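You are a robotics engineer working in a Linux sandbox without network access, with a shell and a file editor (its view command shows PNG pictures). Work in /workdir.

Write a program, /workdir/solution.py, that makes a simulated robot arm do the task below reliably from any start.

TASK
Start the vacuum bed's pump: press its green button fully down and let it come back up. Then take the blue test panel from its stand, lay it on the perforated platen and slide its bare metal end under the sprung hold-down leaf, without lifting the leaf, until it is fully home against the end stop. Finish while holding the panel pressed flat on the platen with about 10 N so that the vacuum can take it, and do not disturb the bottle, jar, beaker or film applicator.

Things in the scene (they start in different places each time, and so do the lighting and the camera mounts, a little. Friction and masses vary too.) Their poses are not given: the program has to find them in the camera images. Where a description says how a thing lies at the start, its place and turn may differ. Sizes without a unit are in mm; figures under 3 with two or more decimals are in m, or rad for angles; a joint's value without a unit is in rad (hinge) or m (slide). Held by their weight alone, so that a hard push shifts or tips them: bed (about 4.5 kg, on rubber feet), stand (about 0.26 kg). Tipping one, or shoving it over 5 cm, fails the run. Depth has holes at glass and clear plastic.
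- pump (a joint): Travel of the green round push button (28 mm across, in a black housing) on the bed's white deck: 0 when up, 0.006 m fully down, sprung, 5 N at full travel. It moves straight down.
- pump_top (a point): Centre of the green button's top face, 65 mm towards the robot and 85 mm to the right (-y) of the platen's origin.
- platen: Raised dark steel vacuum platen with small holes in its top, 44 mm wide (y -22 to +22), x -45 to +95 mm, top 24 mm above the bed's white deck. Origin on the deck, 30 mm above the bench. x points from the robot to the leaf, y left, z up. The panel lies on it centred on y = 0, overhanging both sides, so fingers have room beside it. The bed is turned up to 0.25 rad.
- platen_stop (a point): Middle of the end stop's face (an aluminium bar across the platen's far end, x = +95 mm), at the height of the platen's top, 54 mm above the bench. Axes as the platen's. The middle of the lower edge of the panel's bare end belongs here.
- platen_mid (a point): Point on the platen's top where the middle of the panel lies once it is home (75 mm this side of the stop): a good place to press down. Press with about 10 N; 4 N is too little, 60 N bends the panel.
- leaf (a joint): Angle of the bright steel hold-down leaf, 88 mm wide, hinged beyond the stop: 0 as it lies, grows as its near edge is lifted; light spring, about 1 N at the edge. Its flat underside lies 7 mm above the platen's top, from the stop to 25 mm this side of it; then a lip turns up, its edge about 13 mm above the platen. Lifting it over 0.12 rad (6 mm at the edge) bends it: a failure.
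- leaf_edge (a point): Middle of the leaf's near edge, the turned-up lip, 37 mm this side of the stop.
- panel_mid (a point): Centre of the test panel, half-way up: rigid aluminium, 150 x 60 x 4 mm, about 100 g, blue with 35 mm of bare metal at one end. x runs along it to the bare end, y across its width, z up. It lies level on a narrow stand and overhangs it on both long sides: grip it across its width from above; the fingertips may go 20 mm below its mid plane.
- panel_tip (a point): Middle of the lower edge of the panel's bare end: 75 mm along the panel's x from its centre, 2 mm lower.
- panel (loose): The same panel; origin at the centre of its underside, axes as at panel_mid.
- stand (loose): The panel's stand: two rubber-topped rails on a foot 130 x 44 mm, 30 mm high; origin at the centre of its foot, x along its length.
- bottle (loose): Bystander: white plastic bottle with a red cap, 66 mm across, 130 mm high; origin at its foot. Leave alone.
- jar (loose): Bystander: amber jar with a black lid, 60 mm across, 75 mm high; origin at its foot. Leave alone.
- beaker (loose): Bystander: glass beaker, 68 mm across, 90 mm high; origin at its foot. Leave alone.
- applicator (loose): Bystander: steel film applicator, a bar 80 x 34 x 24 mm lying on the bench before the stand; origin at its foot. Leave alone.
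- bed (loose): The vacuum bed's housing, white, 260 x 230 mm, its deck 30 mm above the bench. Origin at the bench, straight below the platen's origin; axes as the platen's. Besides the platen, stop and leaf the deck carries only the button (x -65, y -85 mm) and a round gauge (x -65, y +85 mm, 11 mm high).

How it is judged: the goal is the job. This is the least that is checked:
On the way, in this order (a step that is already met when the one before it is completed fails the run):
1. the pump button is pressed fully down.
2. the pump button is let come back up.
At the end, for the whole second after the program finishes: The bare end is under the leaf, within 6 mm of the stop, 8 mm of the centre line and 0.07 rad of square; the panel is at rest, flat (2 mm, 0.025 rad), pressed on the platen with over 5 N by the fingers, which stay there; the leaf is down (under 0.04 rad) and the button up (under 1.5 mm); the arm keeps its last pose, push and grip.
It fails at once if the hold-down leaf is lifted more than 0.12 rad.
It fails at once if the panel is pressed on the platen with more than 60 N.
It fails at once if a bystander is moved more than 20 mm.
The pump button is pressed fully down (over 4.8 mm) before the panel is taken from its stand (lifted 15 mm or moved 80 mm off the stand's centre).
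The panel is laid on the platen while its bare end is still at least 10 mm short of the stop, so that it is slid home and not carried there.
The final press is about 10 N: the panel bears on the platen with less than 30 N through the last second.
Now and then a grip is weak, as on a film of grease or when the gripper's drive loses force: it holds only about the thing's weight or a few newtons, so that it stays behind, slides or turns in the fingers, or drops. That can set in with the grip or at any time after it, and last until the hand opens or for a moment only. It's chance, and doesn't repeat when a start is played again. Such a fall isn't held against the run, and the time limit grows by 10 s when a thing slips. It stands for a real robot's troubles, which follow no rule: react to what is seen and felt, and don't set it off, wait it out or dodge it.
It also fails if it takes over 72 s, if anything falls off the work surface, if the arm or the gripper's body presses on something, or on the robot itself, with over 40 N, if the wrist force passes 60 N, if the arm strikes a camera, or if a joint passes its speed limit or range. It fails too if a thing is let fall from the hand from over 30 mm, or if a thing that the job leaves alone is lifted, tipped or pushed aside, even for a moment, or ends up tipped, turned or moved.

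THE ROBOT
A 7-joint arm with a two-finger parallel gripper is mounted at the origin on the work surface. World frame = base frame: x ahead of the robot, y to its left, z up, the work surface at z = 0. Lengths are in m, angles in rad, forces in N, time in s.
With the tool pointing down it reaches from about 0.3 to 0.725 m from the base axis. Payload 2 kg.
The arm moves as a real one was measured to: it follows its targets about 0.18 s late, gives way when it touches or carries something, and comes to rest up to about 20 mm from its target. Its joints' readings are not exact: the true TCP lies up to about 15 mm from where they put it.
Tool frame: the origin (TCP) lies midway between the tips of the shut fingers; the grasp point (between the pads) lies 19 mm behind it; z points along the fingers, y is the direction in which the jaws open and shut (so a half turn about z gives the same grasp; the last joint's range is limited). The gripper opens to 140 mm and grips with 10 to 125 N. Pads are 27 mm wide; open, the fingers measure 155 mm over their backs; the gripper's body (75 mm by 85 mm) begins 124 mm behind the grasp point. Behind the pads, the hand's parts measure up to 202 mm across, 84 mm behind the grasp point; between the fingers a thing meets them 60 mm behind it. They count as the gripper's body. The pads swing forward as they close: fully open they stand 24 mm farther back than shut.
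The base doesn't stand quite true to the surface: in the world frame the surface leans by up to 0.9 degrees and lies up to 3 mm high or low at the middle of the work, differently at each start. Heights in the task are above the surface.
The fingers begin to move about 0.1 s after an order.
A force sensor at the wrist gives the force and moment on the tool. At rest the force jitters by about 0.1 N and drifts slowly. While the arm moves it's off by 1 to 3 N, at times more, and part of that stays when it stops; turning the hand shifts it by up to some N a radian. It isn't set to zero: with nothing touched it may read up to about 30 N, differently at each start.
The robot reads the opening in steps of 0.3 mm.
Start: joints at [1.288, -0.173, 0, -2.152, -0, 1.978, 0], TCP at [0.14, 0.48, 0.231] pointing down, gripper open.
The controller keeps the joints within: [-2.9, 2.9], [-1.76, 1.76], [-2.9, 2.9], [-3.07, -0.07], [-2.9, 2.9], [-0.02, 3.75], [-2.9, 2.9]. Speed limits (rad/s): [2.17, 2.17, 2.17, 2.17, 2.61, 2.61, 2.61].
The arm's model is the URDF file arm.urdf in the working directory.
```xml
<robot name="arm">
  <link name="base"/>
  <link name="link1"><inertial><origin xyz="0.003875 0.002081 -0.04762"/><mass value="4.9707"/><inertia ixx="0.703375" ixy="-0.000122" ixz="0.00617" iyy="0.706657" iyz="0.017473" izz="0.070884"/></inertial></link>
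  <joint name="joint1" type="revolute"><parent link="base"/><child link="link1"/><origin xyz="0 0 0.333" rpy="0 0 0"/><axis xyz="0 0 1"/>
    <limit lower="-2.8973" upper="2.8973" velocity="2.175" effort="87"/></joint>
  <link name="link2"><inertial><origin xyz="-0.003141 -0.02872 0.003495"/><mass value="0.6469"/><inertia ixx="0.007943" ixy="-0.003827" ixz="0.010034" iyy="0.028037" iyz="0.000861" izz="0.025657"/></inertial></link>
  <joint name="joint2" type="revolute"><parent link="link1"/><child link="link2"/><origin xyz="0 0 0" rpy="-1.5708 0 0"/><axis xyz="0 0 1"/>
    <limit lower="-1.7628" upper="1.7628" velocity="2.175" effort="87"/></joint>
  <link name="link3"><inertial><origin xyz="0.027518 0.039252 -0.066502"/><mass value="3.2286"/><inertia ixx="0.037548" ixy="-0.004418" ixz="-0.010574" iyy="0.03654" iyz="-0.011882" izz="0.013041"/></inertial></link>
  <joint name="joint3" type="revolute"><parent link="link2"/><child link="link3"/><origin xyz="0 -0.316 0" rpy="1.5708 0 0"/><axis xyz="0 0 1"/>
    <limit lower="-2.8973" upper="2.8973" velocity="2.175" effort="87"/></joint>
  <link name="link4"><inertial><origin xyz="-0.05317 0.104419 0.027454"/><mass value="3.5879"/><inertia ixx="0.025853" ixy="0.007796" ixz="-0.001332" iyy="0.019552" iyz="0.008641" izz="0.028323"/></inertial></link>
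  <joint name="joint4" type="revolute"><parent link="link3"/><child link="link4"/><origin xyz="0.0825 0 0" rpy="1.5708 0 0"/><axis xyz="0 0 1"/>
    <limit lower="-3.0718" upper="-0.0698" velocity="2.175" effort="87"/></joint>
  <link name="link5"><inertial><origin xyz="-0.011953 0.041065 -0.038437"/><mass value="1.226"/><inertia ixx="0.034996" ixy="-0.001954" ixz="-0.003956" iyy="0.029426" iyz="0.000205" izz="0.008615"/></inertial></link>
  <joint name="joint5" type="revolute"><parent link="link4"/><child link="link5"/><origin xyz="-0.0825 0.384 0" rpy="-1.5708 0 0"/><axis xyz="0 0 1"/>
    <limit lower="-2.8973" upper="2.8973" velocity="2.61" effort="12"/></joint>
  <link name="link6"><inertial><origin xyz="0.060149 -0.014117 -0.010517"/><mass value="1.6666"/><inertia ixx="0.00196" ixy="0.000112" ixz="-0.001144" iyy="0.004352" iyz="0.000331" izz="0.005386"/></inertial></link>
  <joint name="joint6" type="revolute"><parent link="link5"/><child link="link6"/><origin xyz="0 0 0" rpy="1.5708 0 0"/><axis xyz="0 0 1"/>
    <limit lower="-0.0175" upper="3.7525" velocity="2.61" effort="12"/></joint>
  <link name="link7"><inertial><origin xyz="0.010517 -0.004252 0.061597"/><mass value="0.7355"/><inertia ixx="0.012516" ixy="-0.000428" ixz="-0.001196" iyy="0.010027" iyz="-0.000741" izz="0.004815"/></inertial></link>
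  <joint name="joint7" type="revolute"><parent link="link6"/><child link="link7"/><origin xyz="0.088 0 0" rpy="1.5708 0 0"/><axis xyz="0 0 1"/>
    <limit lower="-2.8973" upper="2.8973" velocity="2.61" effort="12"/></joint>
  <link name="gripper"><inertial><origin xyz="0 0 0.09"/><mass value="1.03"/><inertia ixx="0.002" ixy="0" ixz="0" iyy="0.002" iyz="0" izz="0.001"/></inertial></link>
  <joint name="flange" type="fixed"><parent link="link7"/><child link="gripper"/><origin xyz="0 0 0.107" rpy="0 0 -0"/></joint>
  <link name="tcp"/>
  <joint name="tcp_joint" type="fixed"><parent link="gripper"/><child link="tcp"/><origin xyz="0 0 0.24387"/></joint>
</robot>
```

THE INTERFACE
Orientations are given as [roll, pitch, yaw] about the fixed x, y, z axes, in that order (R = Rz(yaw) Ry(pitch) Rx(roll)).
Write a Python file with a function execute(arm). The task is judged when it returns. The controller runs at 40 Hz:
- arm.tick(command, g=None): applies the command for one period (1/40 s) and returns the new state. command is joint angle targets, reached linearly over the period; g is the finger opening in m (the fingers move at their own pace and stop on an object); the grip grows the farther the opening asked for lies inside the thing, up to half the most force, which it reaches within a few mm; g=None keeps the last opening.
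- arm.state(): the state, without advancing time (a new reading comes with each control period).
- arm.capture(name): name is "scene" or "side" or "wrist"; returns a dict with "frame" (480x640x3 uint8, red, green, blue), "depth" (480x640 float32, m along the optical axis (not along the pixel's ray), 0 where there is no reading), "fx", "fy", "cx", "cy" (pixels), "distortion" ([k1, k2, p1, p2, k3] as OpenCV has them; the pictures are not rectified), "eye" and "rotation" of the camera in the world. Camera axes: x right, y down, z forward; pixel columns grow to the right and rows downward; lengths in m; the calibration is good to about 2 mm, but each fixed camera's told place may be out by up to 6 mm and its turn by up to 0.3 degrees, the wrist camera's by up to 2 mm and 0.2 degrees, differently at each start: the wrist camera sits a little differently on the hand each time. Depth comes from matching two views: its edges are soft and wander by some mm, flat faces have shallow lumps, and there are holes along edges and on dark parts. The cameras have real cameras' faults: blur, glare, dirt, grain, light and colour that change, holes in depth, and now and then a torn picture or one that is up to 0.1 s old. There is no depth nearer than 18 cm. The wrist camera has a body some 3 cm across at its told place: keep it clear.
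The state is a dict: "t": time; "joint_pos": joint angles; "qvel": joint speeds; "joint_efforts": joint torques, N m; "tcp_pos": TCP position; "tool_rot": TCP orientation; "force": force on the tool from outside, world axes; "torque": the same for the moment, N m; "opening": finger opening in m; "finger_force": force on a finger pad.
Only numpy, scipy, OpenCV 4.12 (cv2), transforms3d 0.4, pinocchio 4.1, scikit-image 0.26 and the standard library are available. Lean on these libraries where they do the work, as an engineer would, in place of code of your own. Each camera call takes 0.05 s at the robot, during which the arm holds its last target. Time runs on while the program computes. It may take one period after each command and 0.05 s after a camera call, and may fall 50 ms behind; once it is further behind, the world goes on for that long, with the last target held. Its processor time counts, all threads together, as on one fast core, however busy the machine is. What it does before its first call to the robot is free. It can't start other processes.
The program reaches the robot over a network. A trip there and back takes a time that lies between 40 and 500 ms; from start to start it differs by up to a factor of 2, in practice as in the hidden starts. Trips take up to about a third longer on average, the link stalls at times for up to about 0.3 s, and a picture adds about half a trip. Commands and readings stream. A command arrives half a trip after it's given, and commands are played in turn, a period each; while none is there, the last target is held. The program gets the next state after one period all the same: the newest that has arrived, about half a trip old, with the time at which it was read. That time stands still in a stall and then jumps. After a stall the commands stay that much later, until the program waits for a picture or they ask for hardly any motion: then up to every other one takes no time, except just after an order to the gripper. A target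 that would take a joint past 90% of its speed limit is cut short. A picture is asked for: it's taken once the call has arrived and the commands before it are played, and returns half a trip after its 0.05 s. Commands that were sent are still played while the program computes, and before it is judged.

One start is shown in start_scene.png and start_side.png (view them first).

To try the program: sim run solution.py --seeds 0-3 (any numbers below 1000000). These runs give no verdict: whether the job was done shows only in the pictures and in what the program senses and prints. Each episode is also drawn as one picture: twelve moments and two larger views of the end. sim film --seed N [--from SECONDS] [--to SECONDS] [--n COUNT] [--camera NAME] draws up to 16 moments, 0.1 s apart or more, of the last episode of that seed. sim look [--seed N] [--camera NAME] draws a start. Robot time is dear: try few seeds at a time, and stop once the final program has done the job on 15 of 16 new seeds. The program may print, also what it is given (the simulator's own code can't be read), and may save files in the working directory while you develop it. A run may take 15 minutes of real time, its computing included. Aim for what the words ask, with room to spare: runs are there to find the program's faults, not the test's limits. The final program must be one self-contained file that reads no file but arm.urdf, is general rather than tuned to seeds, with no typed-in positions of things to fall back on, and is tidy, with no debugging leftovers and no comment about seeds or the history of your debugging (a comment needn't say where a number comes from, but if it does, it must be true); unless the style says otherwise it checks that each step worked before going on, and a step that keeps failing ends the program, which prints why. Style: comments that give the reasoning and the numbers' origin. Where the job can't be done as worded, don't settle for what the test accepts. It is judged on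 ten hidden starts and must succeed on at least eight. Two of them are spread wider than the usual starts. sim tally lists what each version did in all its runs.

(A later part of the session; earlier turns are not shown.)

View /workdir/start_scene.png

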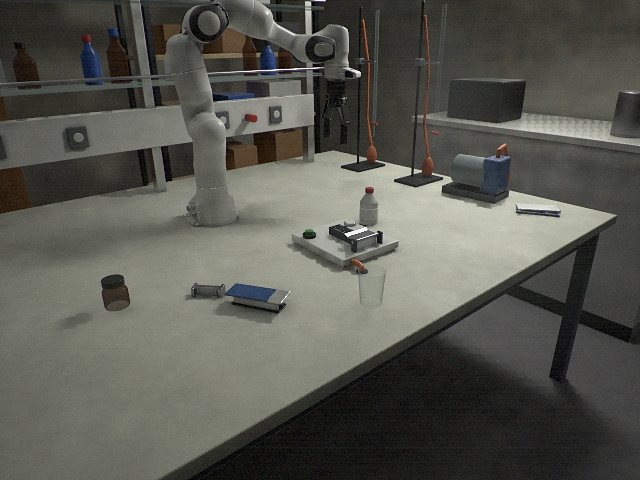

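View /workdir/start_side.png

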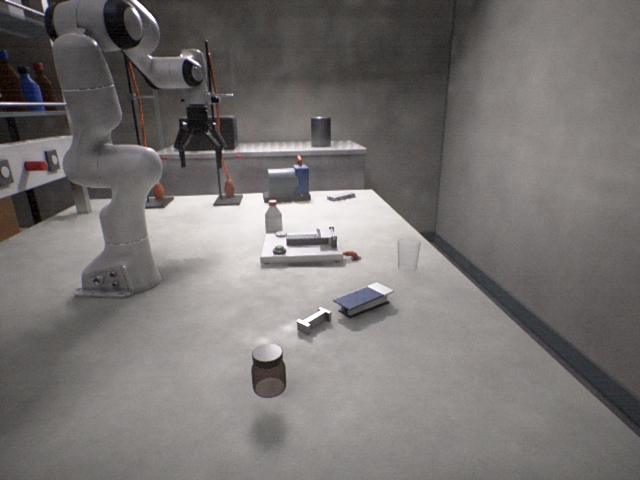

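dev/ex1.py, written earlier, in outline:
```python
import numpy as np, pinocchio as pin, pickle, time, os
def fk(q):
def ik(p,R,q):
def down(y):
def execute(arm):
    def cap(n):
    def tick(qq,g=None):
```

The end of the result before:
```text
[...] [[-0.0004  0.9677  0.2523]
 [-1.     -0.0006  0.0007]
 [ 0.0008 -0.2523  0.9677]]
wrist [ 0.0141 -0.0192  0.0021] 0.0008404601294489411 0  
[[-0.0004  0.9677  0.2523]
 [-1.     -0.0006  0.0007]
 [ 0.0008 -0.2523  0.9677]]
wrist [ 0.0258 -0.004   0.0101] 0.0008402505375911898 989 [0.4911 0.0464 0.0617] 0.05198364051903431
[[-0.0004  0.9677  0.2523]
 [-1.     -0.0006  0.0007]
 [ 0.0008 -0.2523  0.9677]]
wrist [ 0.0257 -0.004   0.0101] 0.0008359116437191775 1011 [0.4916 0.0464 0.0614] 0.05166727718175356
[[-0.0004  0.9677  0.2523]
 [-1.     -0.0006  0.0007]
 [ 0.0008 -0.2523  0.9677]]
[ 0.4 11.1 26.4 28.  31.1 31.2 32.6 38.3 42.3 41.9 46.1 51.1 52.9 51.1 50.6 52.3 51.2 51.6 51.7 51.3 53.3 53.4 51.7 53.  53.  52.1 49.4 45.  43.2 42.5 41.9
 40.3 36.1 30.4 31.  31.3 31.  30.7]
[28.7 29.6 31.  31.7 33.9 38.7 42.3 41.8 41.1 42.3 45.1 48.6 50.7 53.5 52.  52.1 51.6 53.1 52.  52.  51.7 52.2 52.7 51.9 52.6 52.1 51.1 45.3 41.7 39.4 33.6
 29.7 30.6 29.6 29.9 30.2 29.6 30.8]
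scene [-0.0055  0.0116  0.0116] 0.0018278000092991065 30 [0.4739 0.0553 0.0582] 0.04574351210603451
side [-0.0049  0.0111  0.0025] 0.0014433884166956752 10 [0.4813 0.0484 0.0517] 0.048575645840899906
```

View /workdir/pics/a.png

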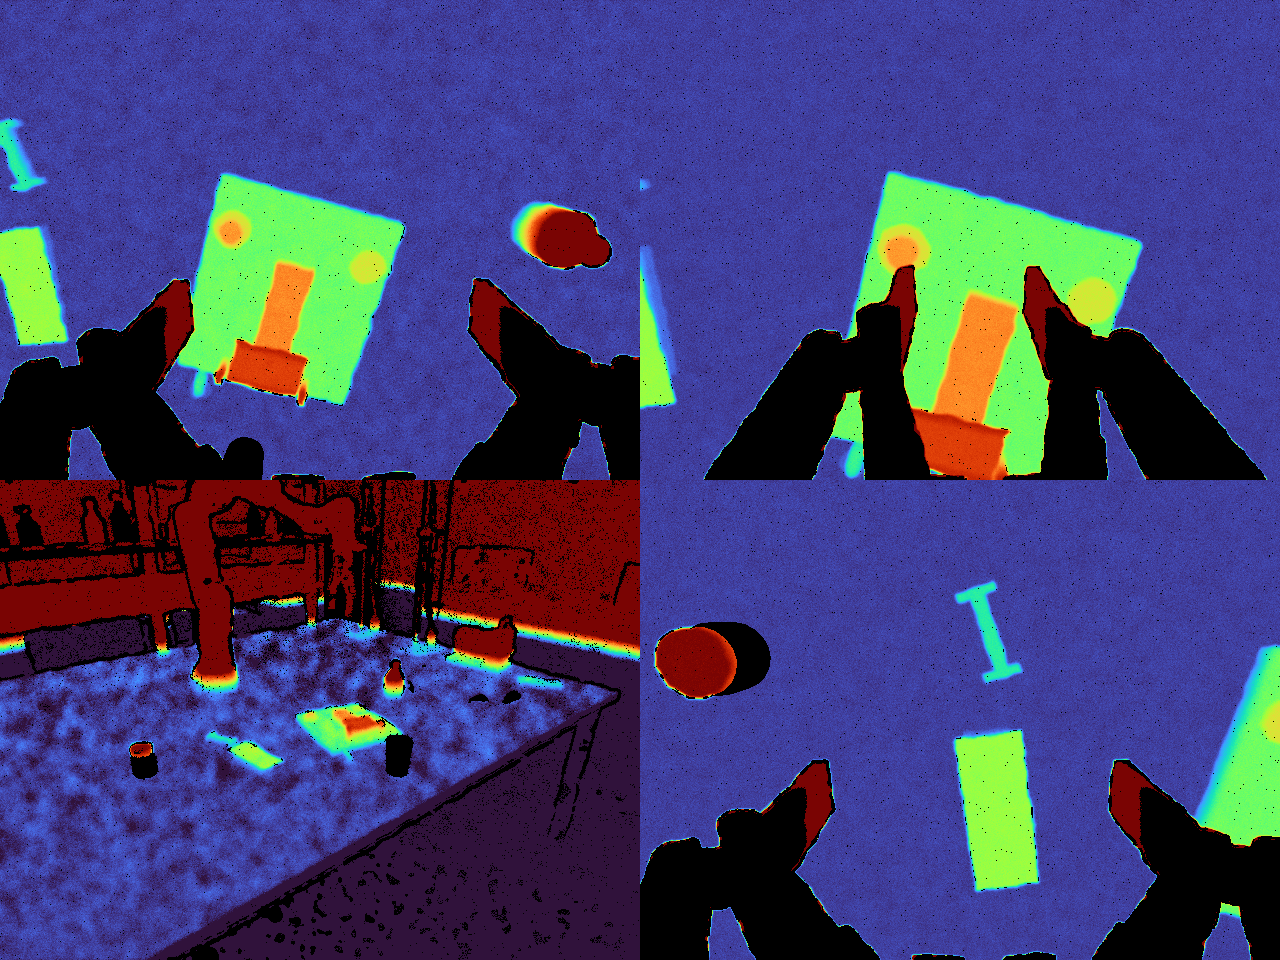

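```bash
cd /workdir; cat > dev/id2.py <<'E'
import pickle,numpy as np,sys
sys.path.insert(0,"dev")
from ex1 import *
from scipy.signal import savgol_filter
np.set_printoptions(precision=3,suppress=True,linewidth=160)
log,caps=pickle.load(open("data/ex1_0.pkl","rb"))
QD=np.array([l[0] for l in log]);Q=np.array([l[1]["joint_pos"] for l in log]);V=np.array([l[1]["qvel"] for l in log]);T=np.array([l[1]["t"] for l in log]);E=np.array([l[1]["joint_efforts"] for l in log])
G=M.getFrameId("gripper")
for d in np.arange(1,8,.5):
  A=[];b=[]
  for i in range(10,450):
    k=i-d;qd=QD[int(k)]*(1-k%1)+QD[int(k)+1]*(k%1);q=Q[i];e=qd-q;v=V[i]
    J=pin.computeFrameJacobian(M,D,q,G,pin.LOCAL_WORLD_ALIGNED)
    tau=E[i]-pin.computeGeneralizedGravity(M,D,q)
    K=J.T@np.diag([400]*3+[15]*3)@J+np.diag([37,26,51,25.5,53,26,11])
    A.append(np.c_[-J[:3].T@J[:3]@v,-J[3:].T@J[3:]@v,-np.diag(v),np.eye(7)]);b.append(tau-K@e)
  A=np.vstack(A);b=np.hstack(b);x=np.linalg.lstsq(A,b,rcond=None)[0];print(d,x[:9],(A@x-b).std())
Acc=savgol_filter(V,9,2,deriv=1,delta=.025,axis=0)
R=np.array([E[i]-pin.rnea(M,D,Q[i],V[i],Acc[i]) for i in range(len(Q))])
for j in range(7):
    m=abs(V[:,j])>0.01
    if m.sum()>10:
        A=np.c_[np.sign(V[m,j]),V[m,j],Acc[m,j],np.ones(m.sum())];x=np.linalg.lstsq(A,R[m,j],rcond=None)[0];print(j+1,m.sum(),x,(A@x-R[m,j]).std())
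E
python3 dev/id2.py
```

```text
1.0 [  83.781    4.934   12.763    9.807  191.274   10.349 -181.763    5.756    2.582] 1.7485938364673554
1.5 [  80.728    4.744   12.099    9.549  171.338   10.151 -165.849    5.523    2.474] 1.5776655835595463
2.0 [  77.676    4.555   11.435    9.291  151.401    9.952 -149.936    5.29     2.366] 1.407509979045492
2.5 [  74.399    4.365   10.782    9.032  133.181    9.736 -135.477    5.043    2.252] 1.2506672874778175
3.0 [  71.122    4.176   10.13     8.773  114.96     9.519 -121.017    4.796    2.139] 1.0949049599691014
3.5 [  67.626    3.988    9.492    8.513   98.557    9.284 -108.019    4.536    2.02 ] 0.9534613421542085
4.0 [ 64.13    3.799   8.854   8.253  82.154   9.049 -95.021   4.275   1.902] 0.8138007550182338
4.5 [ 60.422   3.611   8.233   7.992  67.655   8.797 -83.487   4.001   1.778] 0.6898337352735737
5.0 [ 56.714   3.423   7.611   7.731  53.157   8.544 -71.953   3.728   1.655] 0.5694201362887354
5.5 [ 52.803   3.235   7.008   7.469  40.636   8.274 -61.888   3.442   1.527] 0.467304562062248
6.0 [ 48.892   3.047   6.405   7.207  28.115   8.005 -51.823   3.156   1.4  ] 0.3738538354981007
6.5 [ 44.789   2.859   5.823   6.943  17.627   7.72  -43.219   2.858   1.268] 0.3052806785976978
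7.0 [ 40.686   2.67    5.24    6.68    7.139   7.436 -34.615   2.561   1.137] 0.2590774147087001
7.5 [ 36.403   2.481   4.679   6.415  -1.276   7.138 -27.444   2.252   1.003] 0.24622774149853013
1 237 [ 0.706 -0.257  0.163 -0.425] 0.12252020630058684
2 173 [ 1.037  0.26   0.376 -1.59 ] 0.12057254096265713
3 80 [ 0.795 -8.687  0.766  0.015] 0.12034203979455214
4 185 [ 0.95  -0.089  0.085  0.85 ] 0.07756911415377482
6 149 [ 0.862  0.065  0.052 -0.067] 0.0229145912176791
7 230 [ 0.444  0.012  0.037 -0.01 ] 0.021734078417827842
```

```bash
cd /workdir; cat > dev/p1_robot.py <<'E'
"""Start the vacuum bed's pump, slide the test panel home under the leaf and press it flat.

The joint readings misplace the hand by up to 15 mm and tilt it by a degree or two, and the error
changes from place to place. So the fixed cameras only say roughly where to look, and every action
is aimed with a wrist picture taken right beside it, where that error cancels.

All poses are pinocchio SE3 with z up. The "hand" pose is the TCP turned half round about its x, so
a hand that holds the panel squarely has the panel's own axes. Units are m, rad, N and s.
"""
from collections import deque

import cv2
import numpy as np
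import pinocchio as pin
from scipy.optimize import least_squares
from transforms3d.euler import euler2mat

# Sizes from the task's description; places on the bed are in the platen's axes, from the bench.
DECK_Z, DECK_LENGTH, DECK_WIDTH = 0.030, 0.260, 0.230
PLATEN_Z, PLATEN_NEAR_X, PLATEN_WIDTH = 0.054, -0.045, 0.044
STOP_X, LEAF_EDGE_X, LEAF_WIDTH = 0.095, 0.058, 0.088
BUTTON_X, BUTTON_Y, BUTTON_TRAVEL = -0.065, -0.085, 0.006
PANEL_LENGTH, PANEL_WIDTH, PANEL_THICK, BLUE_LENGTH = 0.150, 0.060, 0.004, 0.115
HOME_X = STOP_X - PANEL_LENGTH / 2
LYING_Z = PLATEN_Z + PANEL_THICK  # the top face of a panel that lies on the platen
# Not in the description: measured in the wrist camera's depth.
BUTTON_Z = 0.052
DECK_NEAR_X = -0.110

DT = 1 / 40
X, Y, Z = np.eye(3)


class Failure(Exception):
    """A step did not work; the text says why."""


def pose(x=0.0, y=0.0, z=0.0, yaw=0.0, pitch=0.0):
    return pin.SE3(euler2mat(0.0, pitch, yaw), np.array([x, y, z], float))


def frame(origin, heading, normal):
    """The pose whose z is the normal and whose x is as near the heading as that allows."""
    side = np.cross(normal, heading)
    side /= np.linalg.norm(side)
    return pin.SE3(np.column_stack([np.cross(side, normal), side, normal]), np.array(origin, float))


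def shifted(place, offset):
    return pin.SE3(place.rotation, place.translation + offset)


def local(place, points):
    return (points - place.translation) @ place.rotation


def yaw_of(place):
    return np.arctan2(place.rotation[1, 0], place.rotation[0, 0])


def tilt_of(place):
    return np.arccos(min(1.0, place.rotation[2, 2]))


# ---------------------------------------------------------------------------------------- the arm

class Robot:
    """Pose and force control on top of the arm's soft, sticky joint servo.

    Logged joint torques fit a spring of 400 N/m and 15 Nm/rad at the flange plus a spring in each
    joint, working against dry friction. Left alone, that stops joints 0.03 rad short, which would
    put the panel's tip 2 mm out of level where the leaf leaves 3 mm. Knowing the spring, any extra
    torque can be asked for as an offset of the joint targets. Three are added: most of the dry
    friction, an integral of the remaining error, and the force to be put on a thing.
    """

    FLANGE_SPRING = np.diag([400.0] * 3 + [15.0] * 3)
    JOINT_SPRING = np.diag([37.0, 26.0, 51.0, 25.5, 53.0, 26.0, 11.0])
    # Fitted to the same logs. Only 3/4 is made up for, so that this term alone cannot overshoot.
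    FRICTION = 0.75 * np.array([0.7, 0.9, 0.75, 0.8, 0.8, 0.85, 0.44])
    # The arm sags as if it carried 0.3 kg more than it knows; the integral learns the rest.
    SAG_FORCE = 3.0
    # Integral gains (1/s), about 0.5 over the loop's delay: 0.18 s in the arm plus the network.
    POSE_GAIN, FORCE_GAIN = 1.6, 1.6
    # The most force ever asked for: well under the 30 N the panel may bear at the end.
    MAX_PUSH = 22.0
    FLIP = pin.SE3(np.diag([1.0, -1.0, -1.0]), np.zeros(3))

    def __init__(self, arm):
        self.arm = arm
        self.model = pin.buildModelFromUrdf("arm.urdf")
        self.data = self.model.createData()
        self.tcp, self.flange = self.model.getFrameId("tcp"), self.model.getFrameId("gripper")
        self.state = arm.state()
        self.q = np.array(self.state["joint_pos"], float)
        self.target = self.forward(self.q)
        self.recent = deque([self.q] * 20, maxlen=20)
        self.forces = deque([np.array(self.state["force"])], maxlen=4)
        self.zero = self.forces[0]
        self.direction = np.zeros(7)
        self.integral = np.zeros(7)
        self.presses = []
        self.opening = None

    def forward(self, q):
        pin.framesForwardKinematics(self.model, self.data, np.asarray(q, float))
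        return self.data.oMf[self.tcp] * self.FLIP

    def jacobian(self, q, link):
        return pin.computeFrameJacobian(self.model, self.data, q, link, pin.LOCAL_WORLD_ALIGNED)

    def inverse(self, goal, q):
        """Newton's method with joint 3 kept as it starts, which keeps the elbow up."""
        free = [0, 1, 3, 4, 5, 6]
        q = q.copy()
        for _ in range(20):
            now = self.forward(q)
            error = np.r_[goal.translation - now.translation, pin.log3(goal.rotation @ now.rotation.T)]
            if np.abs(error).max() < 1e-5:
                return q
            q[free] += np.linalg.lstsq(self.jacobian(q, self.tcp)[:, free], error, rcond=1e-3)[0]
        raise Failure(f"the arm cannot reach {goal.translation.round(3)}")

    @property
    def hand(self):
        return self.forward(self.state["joint_pos"])

    @property
    def force(self):
        """Force on the tool since the last tare, averaged over 0.1 s."""
        return np.mean(self.forces, axis=0) - self.zero

    def tare(self):
        """Call at rest just before a touch: the sensor's zero shifts with every larger move."""
        self.zero = np.mean(self.forces, axis=0)

    def step(self):
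        """Run one control period towards self.target and the forces in self.presses."""
        self.q = self.inverse(self.target, self.q)
        self.recent.append(self.q)
        at_tcp, at_flange = self.jacobian(self.q, self.tcp), self.jacobian(self.q, self.flange)
        spring = at_flange.T @ self.FLANGE_SPRING @ at_flange + self.JOINT_SPRING

        # Along a direction in which the hand presses, the thing sets the position, not the servo.
        errors = np.array(self.recent) - self.state["joint_pos"]
        push = self.SAG_FORCE * Z
        for press in self.presses:
            errors -= np.outer(errors @ (press.way @ at_tcp[:3]), np.linalg.pinv(at_tcp)[:, :3] @ press.way)
            push = push + press.asked * press.way
        ahead = errors[-1]
        self.direction += np.where(np.abs(ahead) > 0.002, 0.35 * (np.sign(ahead) - self.direction), 0.0)
        command = self.q + np.linalg.solve(
            spring, self.FRICTION * self.direction + self.integral + at_tcp[:3].T @ push)

        before = self.state["t"]
        self.state = self.arm.tick(command, self.opening)
        if self.state["t"] == before:  # the link has stalled: nothing new to learn from
            return
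        self.forces.append(np.array(self.state["force"]))
        # The arm is 0.2 to 0.5 s behind its target. Being late is no error, so compare with the
        # nearest target of that age; and learn nothing in fast moves, where inertia dominates.
        late = errors[:-8]
        error = late[np.argmin(np.linalg.norm(late, axis=1))]
        if np.abs(self.recent[-1] - self.recent[0]).max() < 0.12:
            self.integral = np.clip(self.integral + self.POSE_GAIN * DT * spring @ error, -3.0, 3.0)
        for press in self.presses:
            press.felt = -self.force @ press.way
            if press.force is not None:
                change = self.FORCE_GAIN * DT * (press.force - press.felt)
                press.asked = np.clip(press.asked + change, -5.0, self.MAX_PUSH)

    def wait(self, seconds, until=None):
        """Keep servoing for a time; returns True early if until() comes true."""
        for _ in range(round(seconds / DT)):
            self.step()
            if until and until():
                return True
        return False

    def move(self, goal, speed=0.35, until=None):
        """Straight minimum-jerk move at the given mean speed; returns True if until() cut it short."""
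        start = self.target
        shift = goal.translation - start.translation
        turn = pin.log3(start.rotation.T @ goal.rotation)
        length = np.linalg.norm(shift)
        # The square root keeps short moves' acceleration under 1.5 m/s^2; a mean turn of 0.8 rad/s
        # peaks at under 60 % of the wrist's speed limit.
        seconds = max(length / speed, 2.0 * np.sqrt(length), np.linalg.norm(turn) / 0.8, 0.2)
        for u in np.linspace(0.0, 1.0, int(seconds / DT) + 1)[1:]:
            s = u**3 * (10 - 15 * u + 6 * u**2)
            self.target = pin.SE3(start.rotation @ pin.exp3(s * turn), start.translation + s * shift)
            self.step()
            if until and until():
                return True
        return False

    def still(self):
        return np.abs(self.state["qvel"]).max() < 0.02

    def error(self):
        """Distance and angle from the target, leaving out the directions of pressing."""
        hand = self.hand
        shift = self.target.translation - hand.translation
        for press in self.presses:
            shift = shift - press.way * (shift @ press.way)
        return np.linalg.norm(shift), np.linalg.norm(pin.log3(hand.rotation.T @ self.target.rotation))

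    def settle(self, distance=0.002, angle=0.008, seconds=1.5):
        def there():
            off, turned = self.error()
            return off < distance and turned < angle and self.still()
        self.wait(0.2)
        return self.wait(seconds, there)


class Press:
    """A force to keep up along the unit vector `way`. With force None, `asked` is just held."""

    def __init__(self, way, force):
        self.way, self.force = way, force
        self.asked = self.felt = 0.0
E
cat > dev/toy.py <<'E'
import numpy as np,pinocchio as pin
class Toy:
    def __init__(s,delay=7,fs=1.,seed=0):
        s.M=pin.buildModelFromUrdf("arm.urdf");s.D=s.M.createData();s.q=np.array([1.288,-.173,0,-2.152,0,1.978,0]);s.v=np.zeros(7);s.t=0
        s.cmd=[s.q.copy()]*delay;s.f=fs*np.array([.7,1,.75,.9,.8,.86,.44]);s.F=np.zeros(3);s.floor=-1;s.wall=9;s.rng=np.random.default_rng(seed);s.prev=s.q.copy()
        s.G=s.M.getFrameId("gripper");s.T=s.M.getFrameId("tcp");s.mu=.3;s.anchor=None
    def state(s): return dict(t=s.t,joint_pos=s.q.copy(),qvel=s.v.copy(),force=s.F+s.rng.normal(0,.1,3),opening=.06,finger_force=60)
    def tick(s,c,g=None):
        s.cmd.append(np.array(c));qd=s.cmd.pop(0);h=.0025
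        J=pin.computeFrameJacobian(s.M,s.D,s.q,s.G,pin.LOCAL_WORLD_ALIGNED).copy();Jt=pin.computeFrameJacobian(s.M,s.D,s.q,s.T,pin.LOCAL_WORLD_ALIGNED)[:3].copy()
        K=J.T@np.diag([400]*3+[15]*3)@J+np.diag([37,26,51,25.5,53,26,11]);B=J.T@np.diag([37]*3+[2]*3)@J+np.diag([4,6,5,6,3,2,1.])
        Mm=pin.crba(s.M,s.D,s.q);Mm=np.triu(Mm)+np.triu(Mm,1).T+np.diag([.2,.3,.2,.1,.05,.05,.04]);A=Mm+h*B
        for i in range(10):
            pin.framesForwardKinematics(s.M,s.D,s.q);p=s.D.oMf[s.T].translation;vv=Jt@s.v;F=np.zeros(3)
            if p[2]<s.floor:
                F[2]=max(0,2e4*(s.floor-p[2])-100*vv[2])
                if s.anchor is None:s.anchor=p[:2].copy()
                ft=1e4*(s.anchor-p[:2]);n=np.linalg.norm(ft)
                if n>s.mu*F[2]: ft*=s.mu*F[2]/n;s.anchor=p[:2]+ft/1e4
                F[:2]=ft
            else: s.anchor=None
            if p[0]>s.wall:F[0]-=max(0,2e4*(p[0]-s.wall)+100*vv[0])
            s.F=F
            b=Mm@s.v+h*(K@(qd-s.q)+Jt.T@F+np.array([.4,1.59,0,-.85,0,.06,0]));v=s.v.copy()
            for it in range(6):
                for j in range(7):
                    r=b[j]-A[j]@v+A[j,j]*v[j];v[j]=np.sign(r)*max(0,abs(r)-h*s.f[j])/A[j,j]
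            s.v=v;s.q=s.q+h*v
        s.t+=.025;return s.state()
E
cat > dev/t1.py <<'E'
import sys;sys.path.insert(0,"dev")
from p1_robot import *;from toy import Toy
np.set_printoptions(precision=1,suppress=True,linewidth=160)
for d,fs in [(5,1),(7,1),(11,1),(7,.7),(7,1.4),(11,.7)]:
    a=Toy(d,fs);r=Robot(a);out=[]
    for g in [pose(.5,.1,.2,.1),pose(.45,0,.08,.1,.02),pose(.45,.003,.08,.1,.02),pose(.55,-.2,.2,-.4),pose(.55,-.2,.07,-.4),pose(.55,-.2,.02,-.4),pose(.5,.1,.1,.2),pose(.5,.1,.06,.2)]:
        r.move(g);t=a.t;ok=r.settle(seconds=3);e=r.error();out.append("%.1fs %.1f/%.0f"%(a.t-t,e[0]*1e3,e[1]*1e3))
    print(d,fs," | ".join(out))
    a.floor=.052;r.move(pose(.5,.1,.052,.2),.03);p=Press(-Z,4);r.presses=[p];L=[]
    for i in range(6):r.wait(.25);L.append(p.felt)
    print("  touch",np.array(L),np.array(r.error())*1e3);L=[];a.wall=.5+.05
    def f():
        L.append(np.r_[p.felt,(r.hand.translation-r.target.translation)*1e3,pin.log3(r.target.rotation.T@r.hand.rotation)*1e3])
    r.move(pose(.55,.11,.052,.2),.03,f);p2=Press(X,6);r.presses.append(p2);r.wait(1.5,f)
    L=np.array(L);print("  slide",L.min(0),L.max(0),L[-1],p2.felt)
E
python3 dev/t1.py
```

```text
5 1 1.3s 1.9/3 | 1.3s 2.0/3 | 0.3s 1.9/2 | 1.1s 1.9/2 | 1.4s 1.9/4 | 1.5s 2.0/2 | 1.3s 1.8/4 | 0.9s 1.5/4
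  touch [-0.1 -0.   2.7  3.   3.8  4. ] [0.6 2.4]
  slide [  2.  -16.2  -3.3  -0.3   0.3  -8.8  -0.5] [ 6.   0.2  0.4 -0.1  0.4  2.2 -0.1] [ 3.4  0.2  0.4 -0.2  0.3 -3.7 -0.4] 5.351920230133714
7 1 1.4s 2.0/5 | 1.5s 1.9/3 | 0.2s 2.0/1 | 1.4s 1.9/1 | 1.5s 1.9/3 | 0.7s 1.2/2 | 1.4s 1.9/4 | 1.5s 2.0/4
  touch [ 0.  -0.1  4.5  2.5  2.5  3.2] [1.3 2.6]
  slide [  2.2 -18.1  -3.5  -0.3   0.5  -9.2  -0.6] [ 5.7  0.2  0.1 -0.1  0.5  2.4 -0.5] [ 3.5  0.2  0.1 -0.2  0.5 -3.  -0.5] 5.5801922605758465
11 1 1.7s 1.8/8 | 1.7s 2.0/3 | 0.5s 1.9/4 | 1.6s 1.9/4 | 1.9s 2.0/3 | 2.1s 1.9/2 | 1.6s 1.9/6 | 2.0s 2.0/3
  touch [-0.1 -0.   4.4  4.4  3.1  3.1] [1.9 2.9]
  slide [  3.1 -21.2  -4.   -0.3  -0.7  -9.7  -1.9] [ 4.9  0.2 -0.1 -0.1  0.8  1.7 -0.1] [ 3.7  0.2 -0.1 -0.2 -0.7  0.1 -0.1] 6.102563670546074
7 0.7 1.3s 1.4/3 | 1.4s 1.8/3 | 0.4s 0.5/1 | 1.3s 1.5/2 | 1.5s 0.9/2 | 1.4s 1.9/1 | 1.3s 2.0/3 | 1.3s 1.9/2
  touch [-0.2  1.5  2.8  3.6  3.9  3.9] [1.  2.8]
  slide [  3.2 -19.   -3.9  -0.3   0.1  -2.8  -0.1] [ 5.5  0.2  0.  -0.2  0.2  2.6  0.4] [ 3.7  0.2 -0.1 -0.2  0.1 -0.1 -0.1] 5.69111074559375
7 1.4 2.2s 2.0/5 | 2.0s 1.9/2 | 1.1s 2.0/2 | 1.6s 2.0/3 | 1.6s 0.6/2 | 0.9s 1.1/7 | 2.1s 1.9/3 | 1.7s 1.1/4
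  touch [-0.1  2.9  2.9  2.9  2.8  2.8] [0.6 3.7]
  slide [  2.5 -21.1  -4.4  -0.3  -1.4 -17.5  -0.3] [ 5.1  0.6  2.3 -0.1  0.4  1.7  3.3] [ 4.   0.2  2.3 -0.2 -1.4 -1.6  2.2] 5.7193331924134725
11 0.7 1.8s 2.0/2 | 1.8s 2.0/3 | 0.5s 1.3/4 | 1.6s 0.6/3 | 1.8s 0.8/1 | 1.8s 1.9/1 | 1.8s 1.0/2 | 1.1s 1.5/5
  touch [-0.1 -0.1 -0.1  4.2  5.1  4.9] [2.4 7. ]
  slide [  2.9 -21.5  -4.5  -0.3  -0.6  -4.1 -10. ] [ 5.7  0.2  1.  -0.1  0.6  6.3  1.9] [ 4.8  0.2  0.9 -0.2  0.2 -2.   0.4] 6.125830924284203
```

```bash
cd /workdir; python3 - <<'E'
s=open("dev/p1_robot.py").read()
s=s.replace('''    # Fitted to the same logs. Only''','''    # The servo's dampers (round figures near a fit of the logs), which brake every motion.
    FLANGE_DAMPER = np.diag([37.0] * 3 + [2.0] * 3)
    JOINT_DAMPER = np.diag([4.0, 6.0, 5.0, 6.0, 3.0, 2.0, 1.0])
    # Fitted to the same logs. Only''')
s=s.replace('''        command = self.q + np.linalg.solve(
            spring, self.FRICTION * self.direction + self.integral + at_tcp[:3].T @ push)
''','''        speed = (self.q - self.recent[-2]) / DT
        acceleration = np.clip((self.q - 2 * self.recent[-2] + self.recent[-3]) / DT**2, -4.0, 4.0)
        damper = at_flange.T @ self.FLANGE_DAMPER @ at_flange + self.JOINT_DAMPER
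        motion = 0.9 * (damper @ speed + pin.crba(self.model, self.data, self.q) @ acceleration)
        torque = motion + self.FRICTION * self.direction + self.integral + at_tcp[:3].T @ push
        command = self.q + np.linalg.solve(spring, torque)
''').replace("late = errors[:-8]","late = errors[:-5]").replace("* 20, maxlen=20","* 16, maxlen=16").replace("max() < 1e-5","max() < 1e-7")
open("dev/p1_robot.py","w").write(s)
E
python3 dev/t1.py; python3 -c "
import pinocchio as pin,numpy as np
m=pin.buildModelFromUrdf('arm.urdf');M=pin.crba(m,m.createData(),np.ones(7));print(abs(M-M.T).max())"
```

```text
5 1 1.2s 2.0/3 | 0.9s 1.9/5 | 0.8s 2.0/6 | 0.9s 2.0/2 | 0.5s 1.9/3 | 0.2s 1.6/1 | 0.5s 1.5/8 | 0.2s 1.7/7
  touch [-0.  -0.   3.3  4.4  3.7  3.1] [1.9 2.2]
  slide [ 2.4 -7.  -1.1 -0.3  0.1 -7.2  0.1] [ 5.4  0.2  0.5 -0.1  0.5  2.1  1.9] [ 3.7  0.2  0.5 -0.2  0.5 -1.7  0.9] 5.583963531895928
7 1 1.3s 1.9/3 | 1.0s 1.3/4 | 0.9s 1.9/6 | 0.9s 1.9/2 | 0.6s 2.0/4 | 0.2s 1.8/0 | 0.6s 1.5/7 | 0.4s 2.0/8
  touch [-0.1 -0.1 -0.   4.3  4.3  4.2] [2.9 4.9]
  slide [ 2.4 -8.9 -2.  -0.3 -0.1 -8.  -1.5] [ 5.2  0.2 -0.1 -0.1  0.   4.6  1.6] [ 3.7  0.2 -0.1 -0.2 -0.1 -1.7 -1.5] 5.69392453052356
11 1 1.5s 2.0/3 | 1.2s 1.1/1 | 0.2s 1.9/3 | 1.1s 1.9/2 | 0.8s 1.9/3 | 0.3s 2.0/1 | 0.9s 0.8/2 | 0.7s 1.8/8
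  touch [-0.1 -0.1 -0.2  2.6  3.8  4.4] [3.2 4.8]
  slide [  2.7 -15.1  -2.9  -0.2   0.3  -8.6  -0.7] [ 4.8  0.3  0.2 -0.1  0.4  4.4  1.7] [ 4.   0.3  0.2 -0.2  0.3 -1.1 -0.7] 6.358204959017539
7 0.7 0.9s 2.0/2 | 0.9s 1.9/3 | 0.5s 0.9/1 | 0.2s 1.2/6 | 0.7s 1.1/2 | 0.2s 0.9/2 | 1.1s 2.0/1 | 0.4s 1.8/2
  touch [-0.1  2.1  2.6  3.3  3.6  3.8] [0.3 0.9]
  slide [  2.7 -14.9  -2.7  -0.3  -0.8  -0.6  -0.7] [ 5.   0.2  0.3 -0.1 -0.7  8.7  0.2] [ 3.7  0.2 -0.1 -0.2 -0.8 -0.4 -0.7] 5.763031949568246
7 1.4 0.6s 1.2/8 | 0.9s 1.4/6 | 0.2s 1.4/1 | 1.2s 1.7/3 | 1.4s 1.7/2 | 1.5s 0.5/4 | 1.4s 1.1/1 | 1.6s 1.1/1
  touch [3.1 3.3 3.4 3.3 3.4 3.3] [1.7 2.3]
  slide [  1.8 -13.6  -3.   -0.3  -1.3 -12.4   1.1] [ 5.8  1.7  0.  -0.1 -1.  -0.8  1.9] [ 3.4  0.2 -0.8 -0.2 -1.3 -4.2  1.2] 5.4091525595052685
11 0.7 1.3s 2.0/2 | 1.0s 1.0/5 | 0.9s 2.0/2 | 0.3s 1.2/8 | 1.0s 1.2/3 | 0.3s 1.0/2 | 1.6s 1.9/2 | 0.9s 1.4/4
  touch [-0.1  1.3  2.3  3.4  3.9  4.1] [1.  2.9]
  slide [  3.2 -21.8  -5.9  -0.2  -0.7  -1.7  -2.1] [ 4.7  0.5  0.8 -0.1  0.  12.7  2.3] [ 4.1  0.3 -1.1 -0.2 -0.7 -0.9 -0.8] 6.33620237307979
0.0
```

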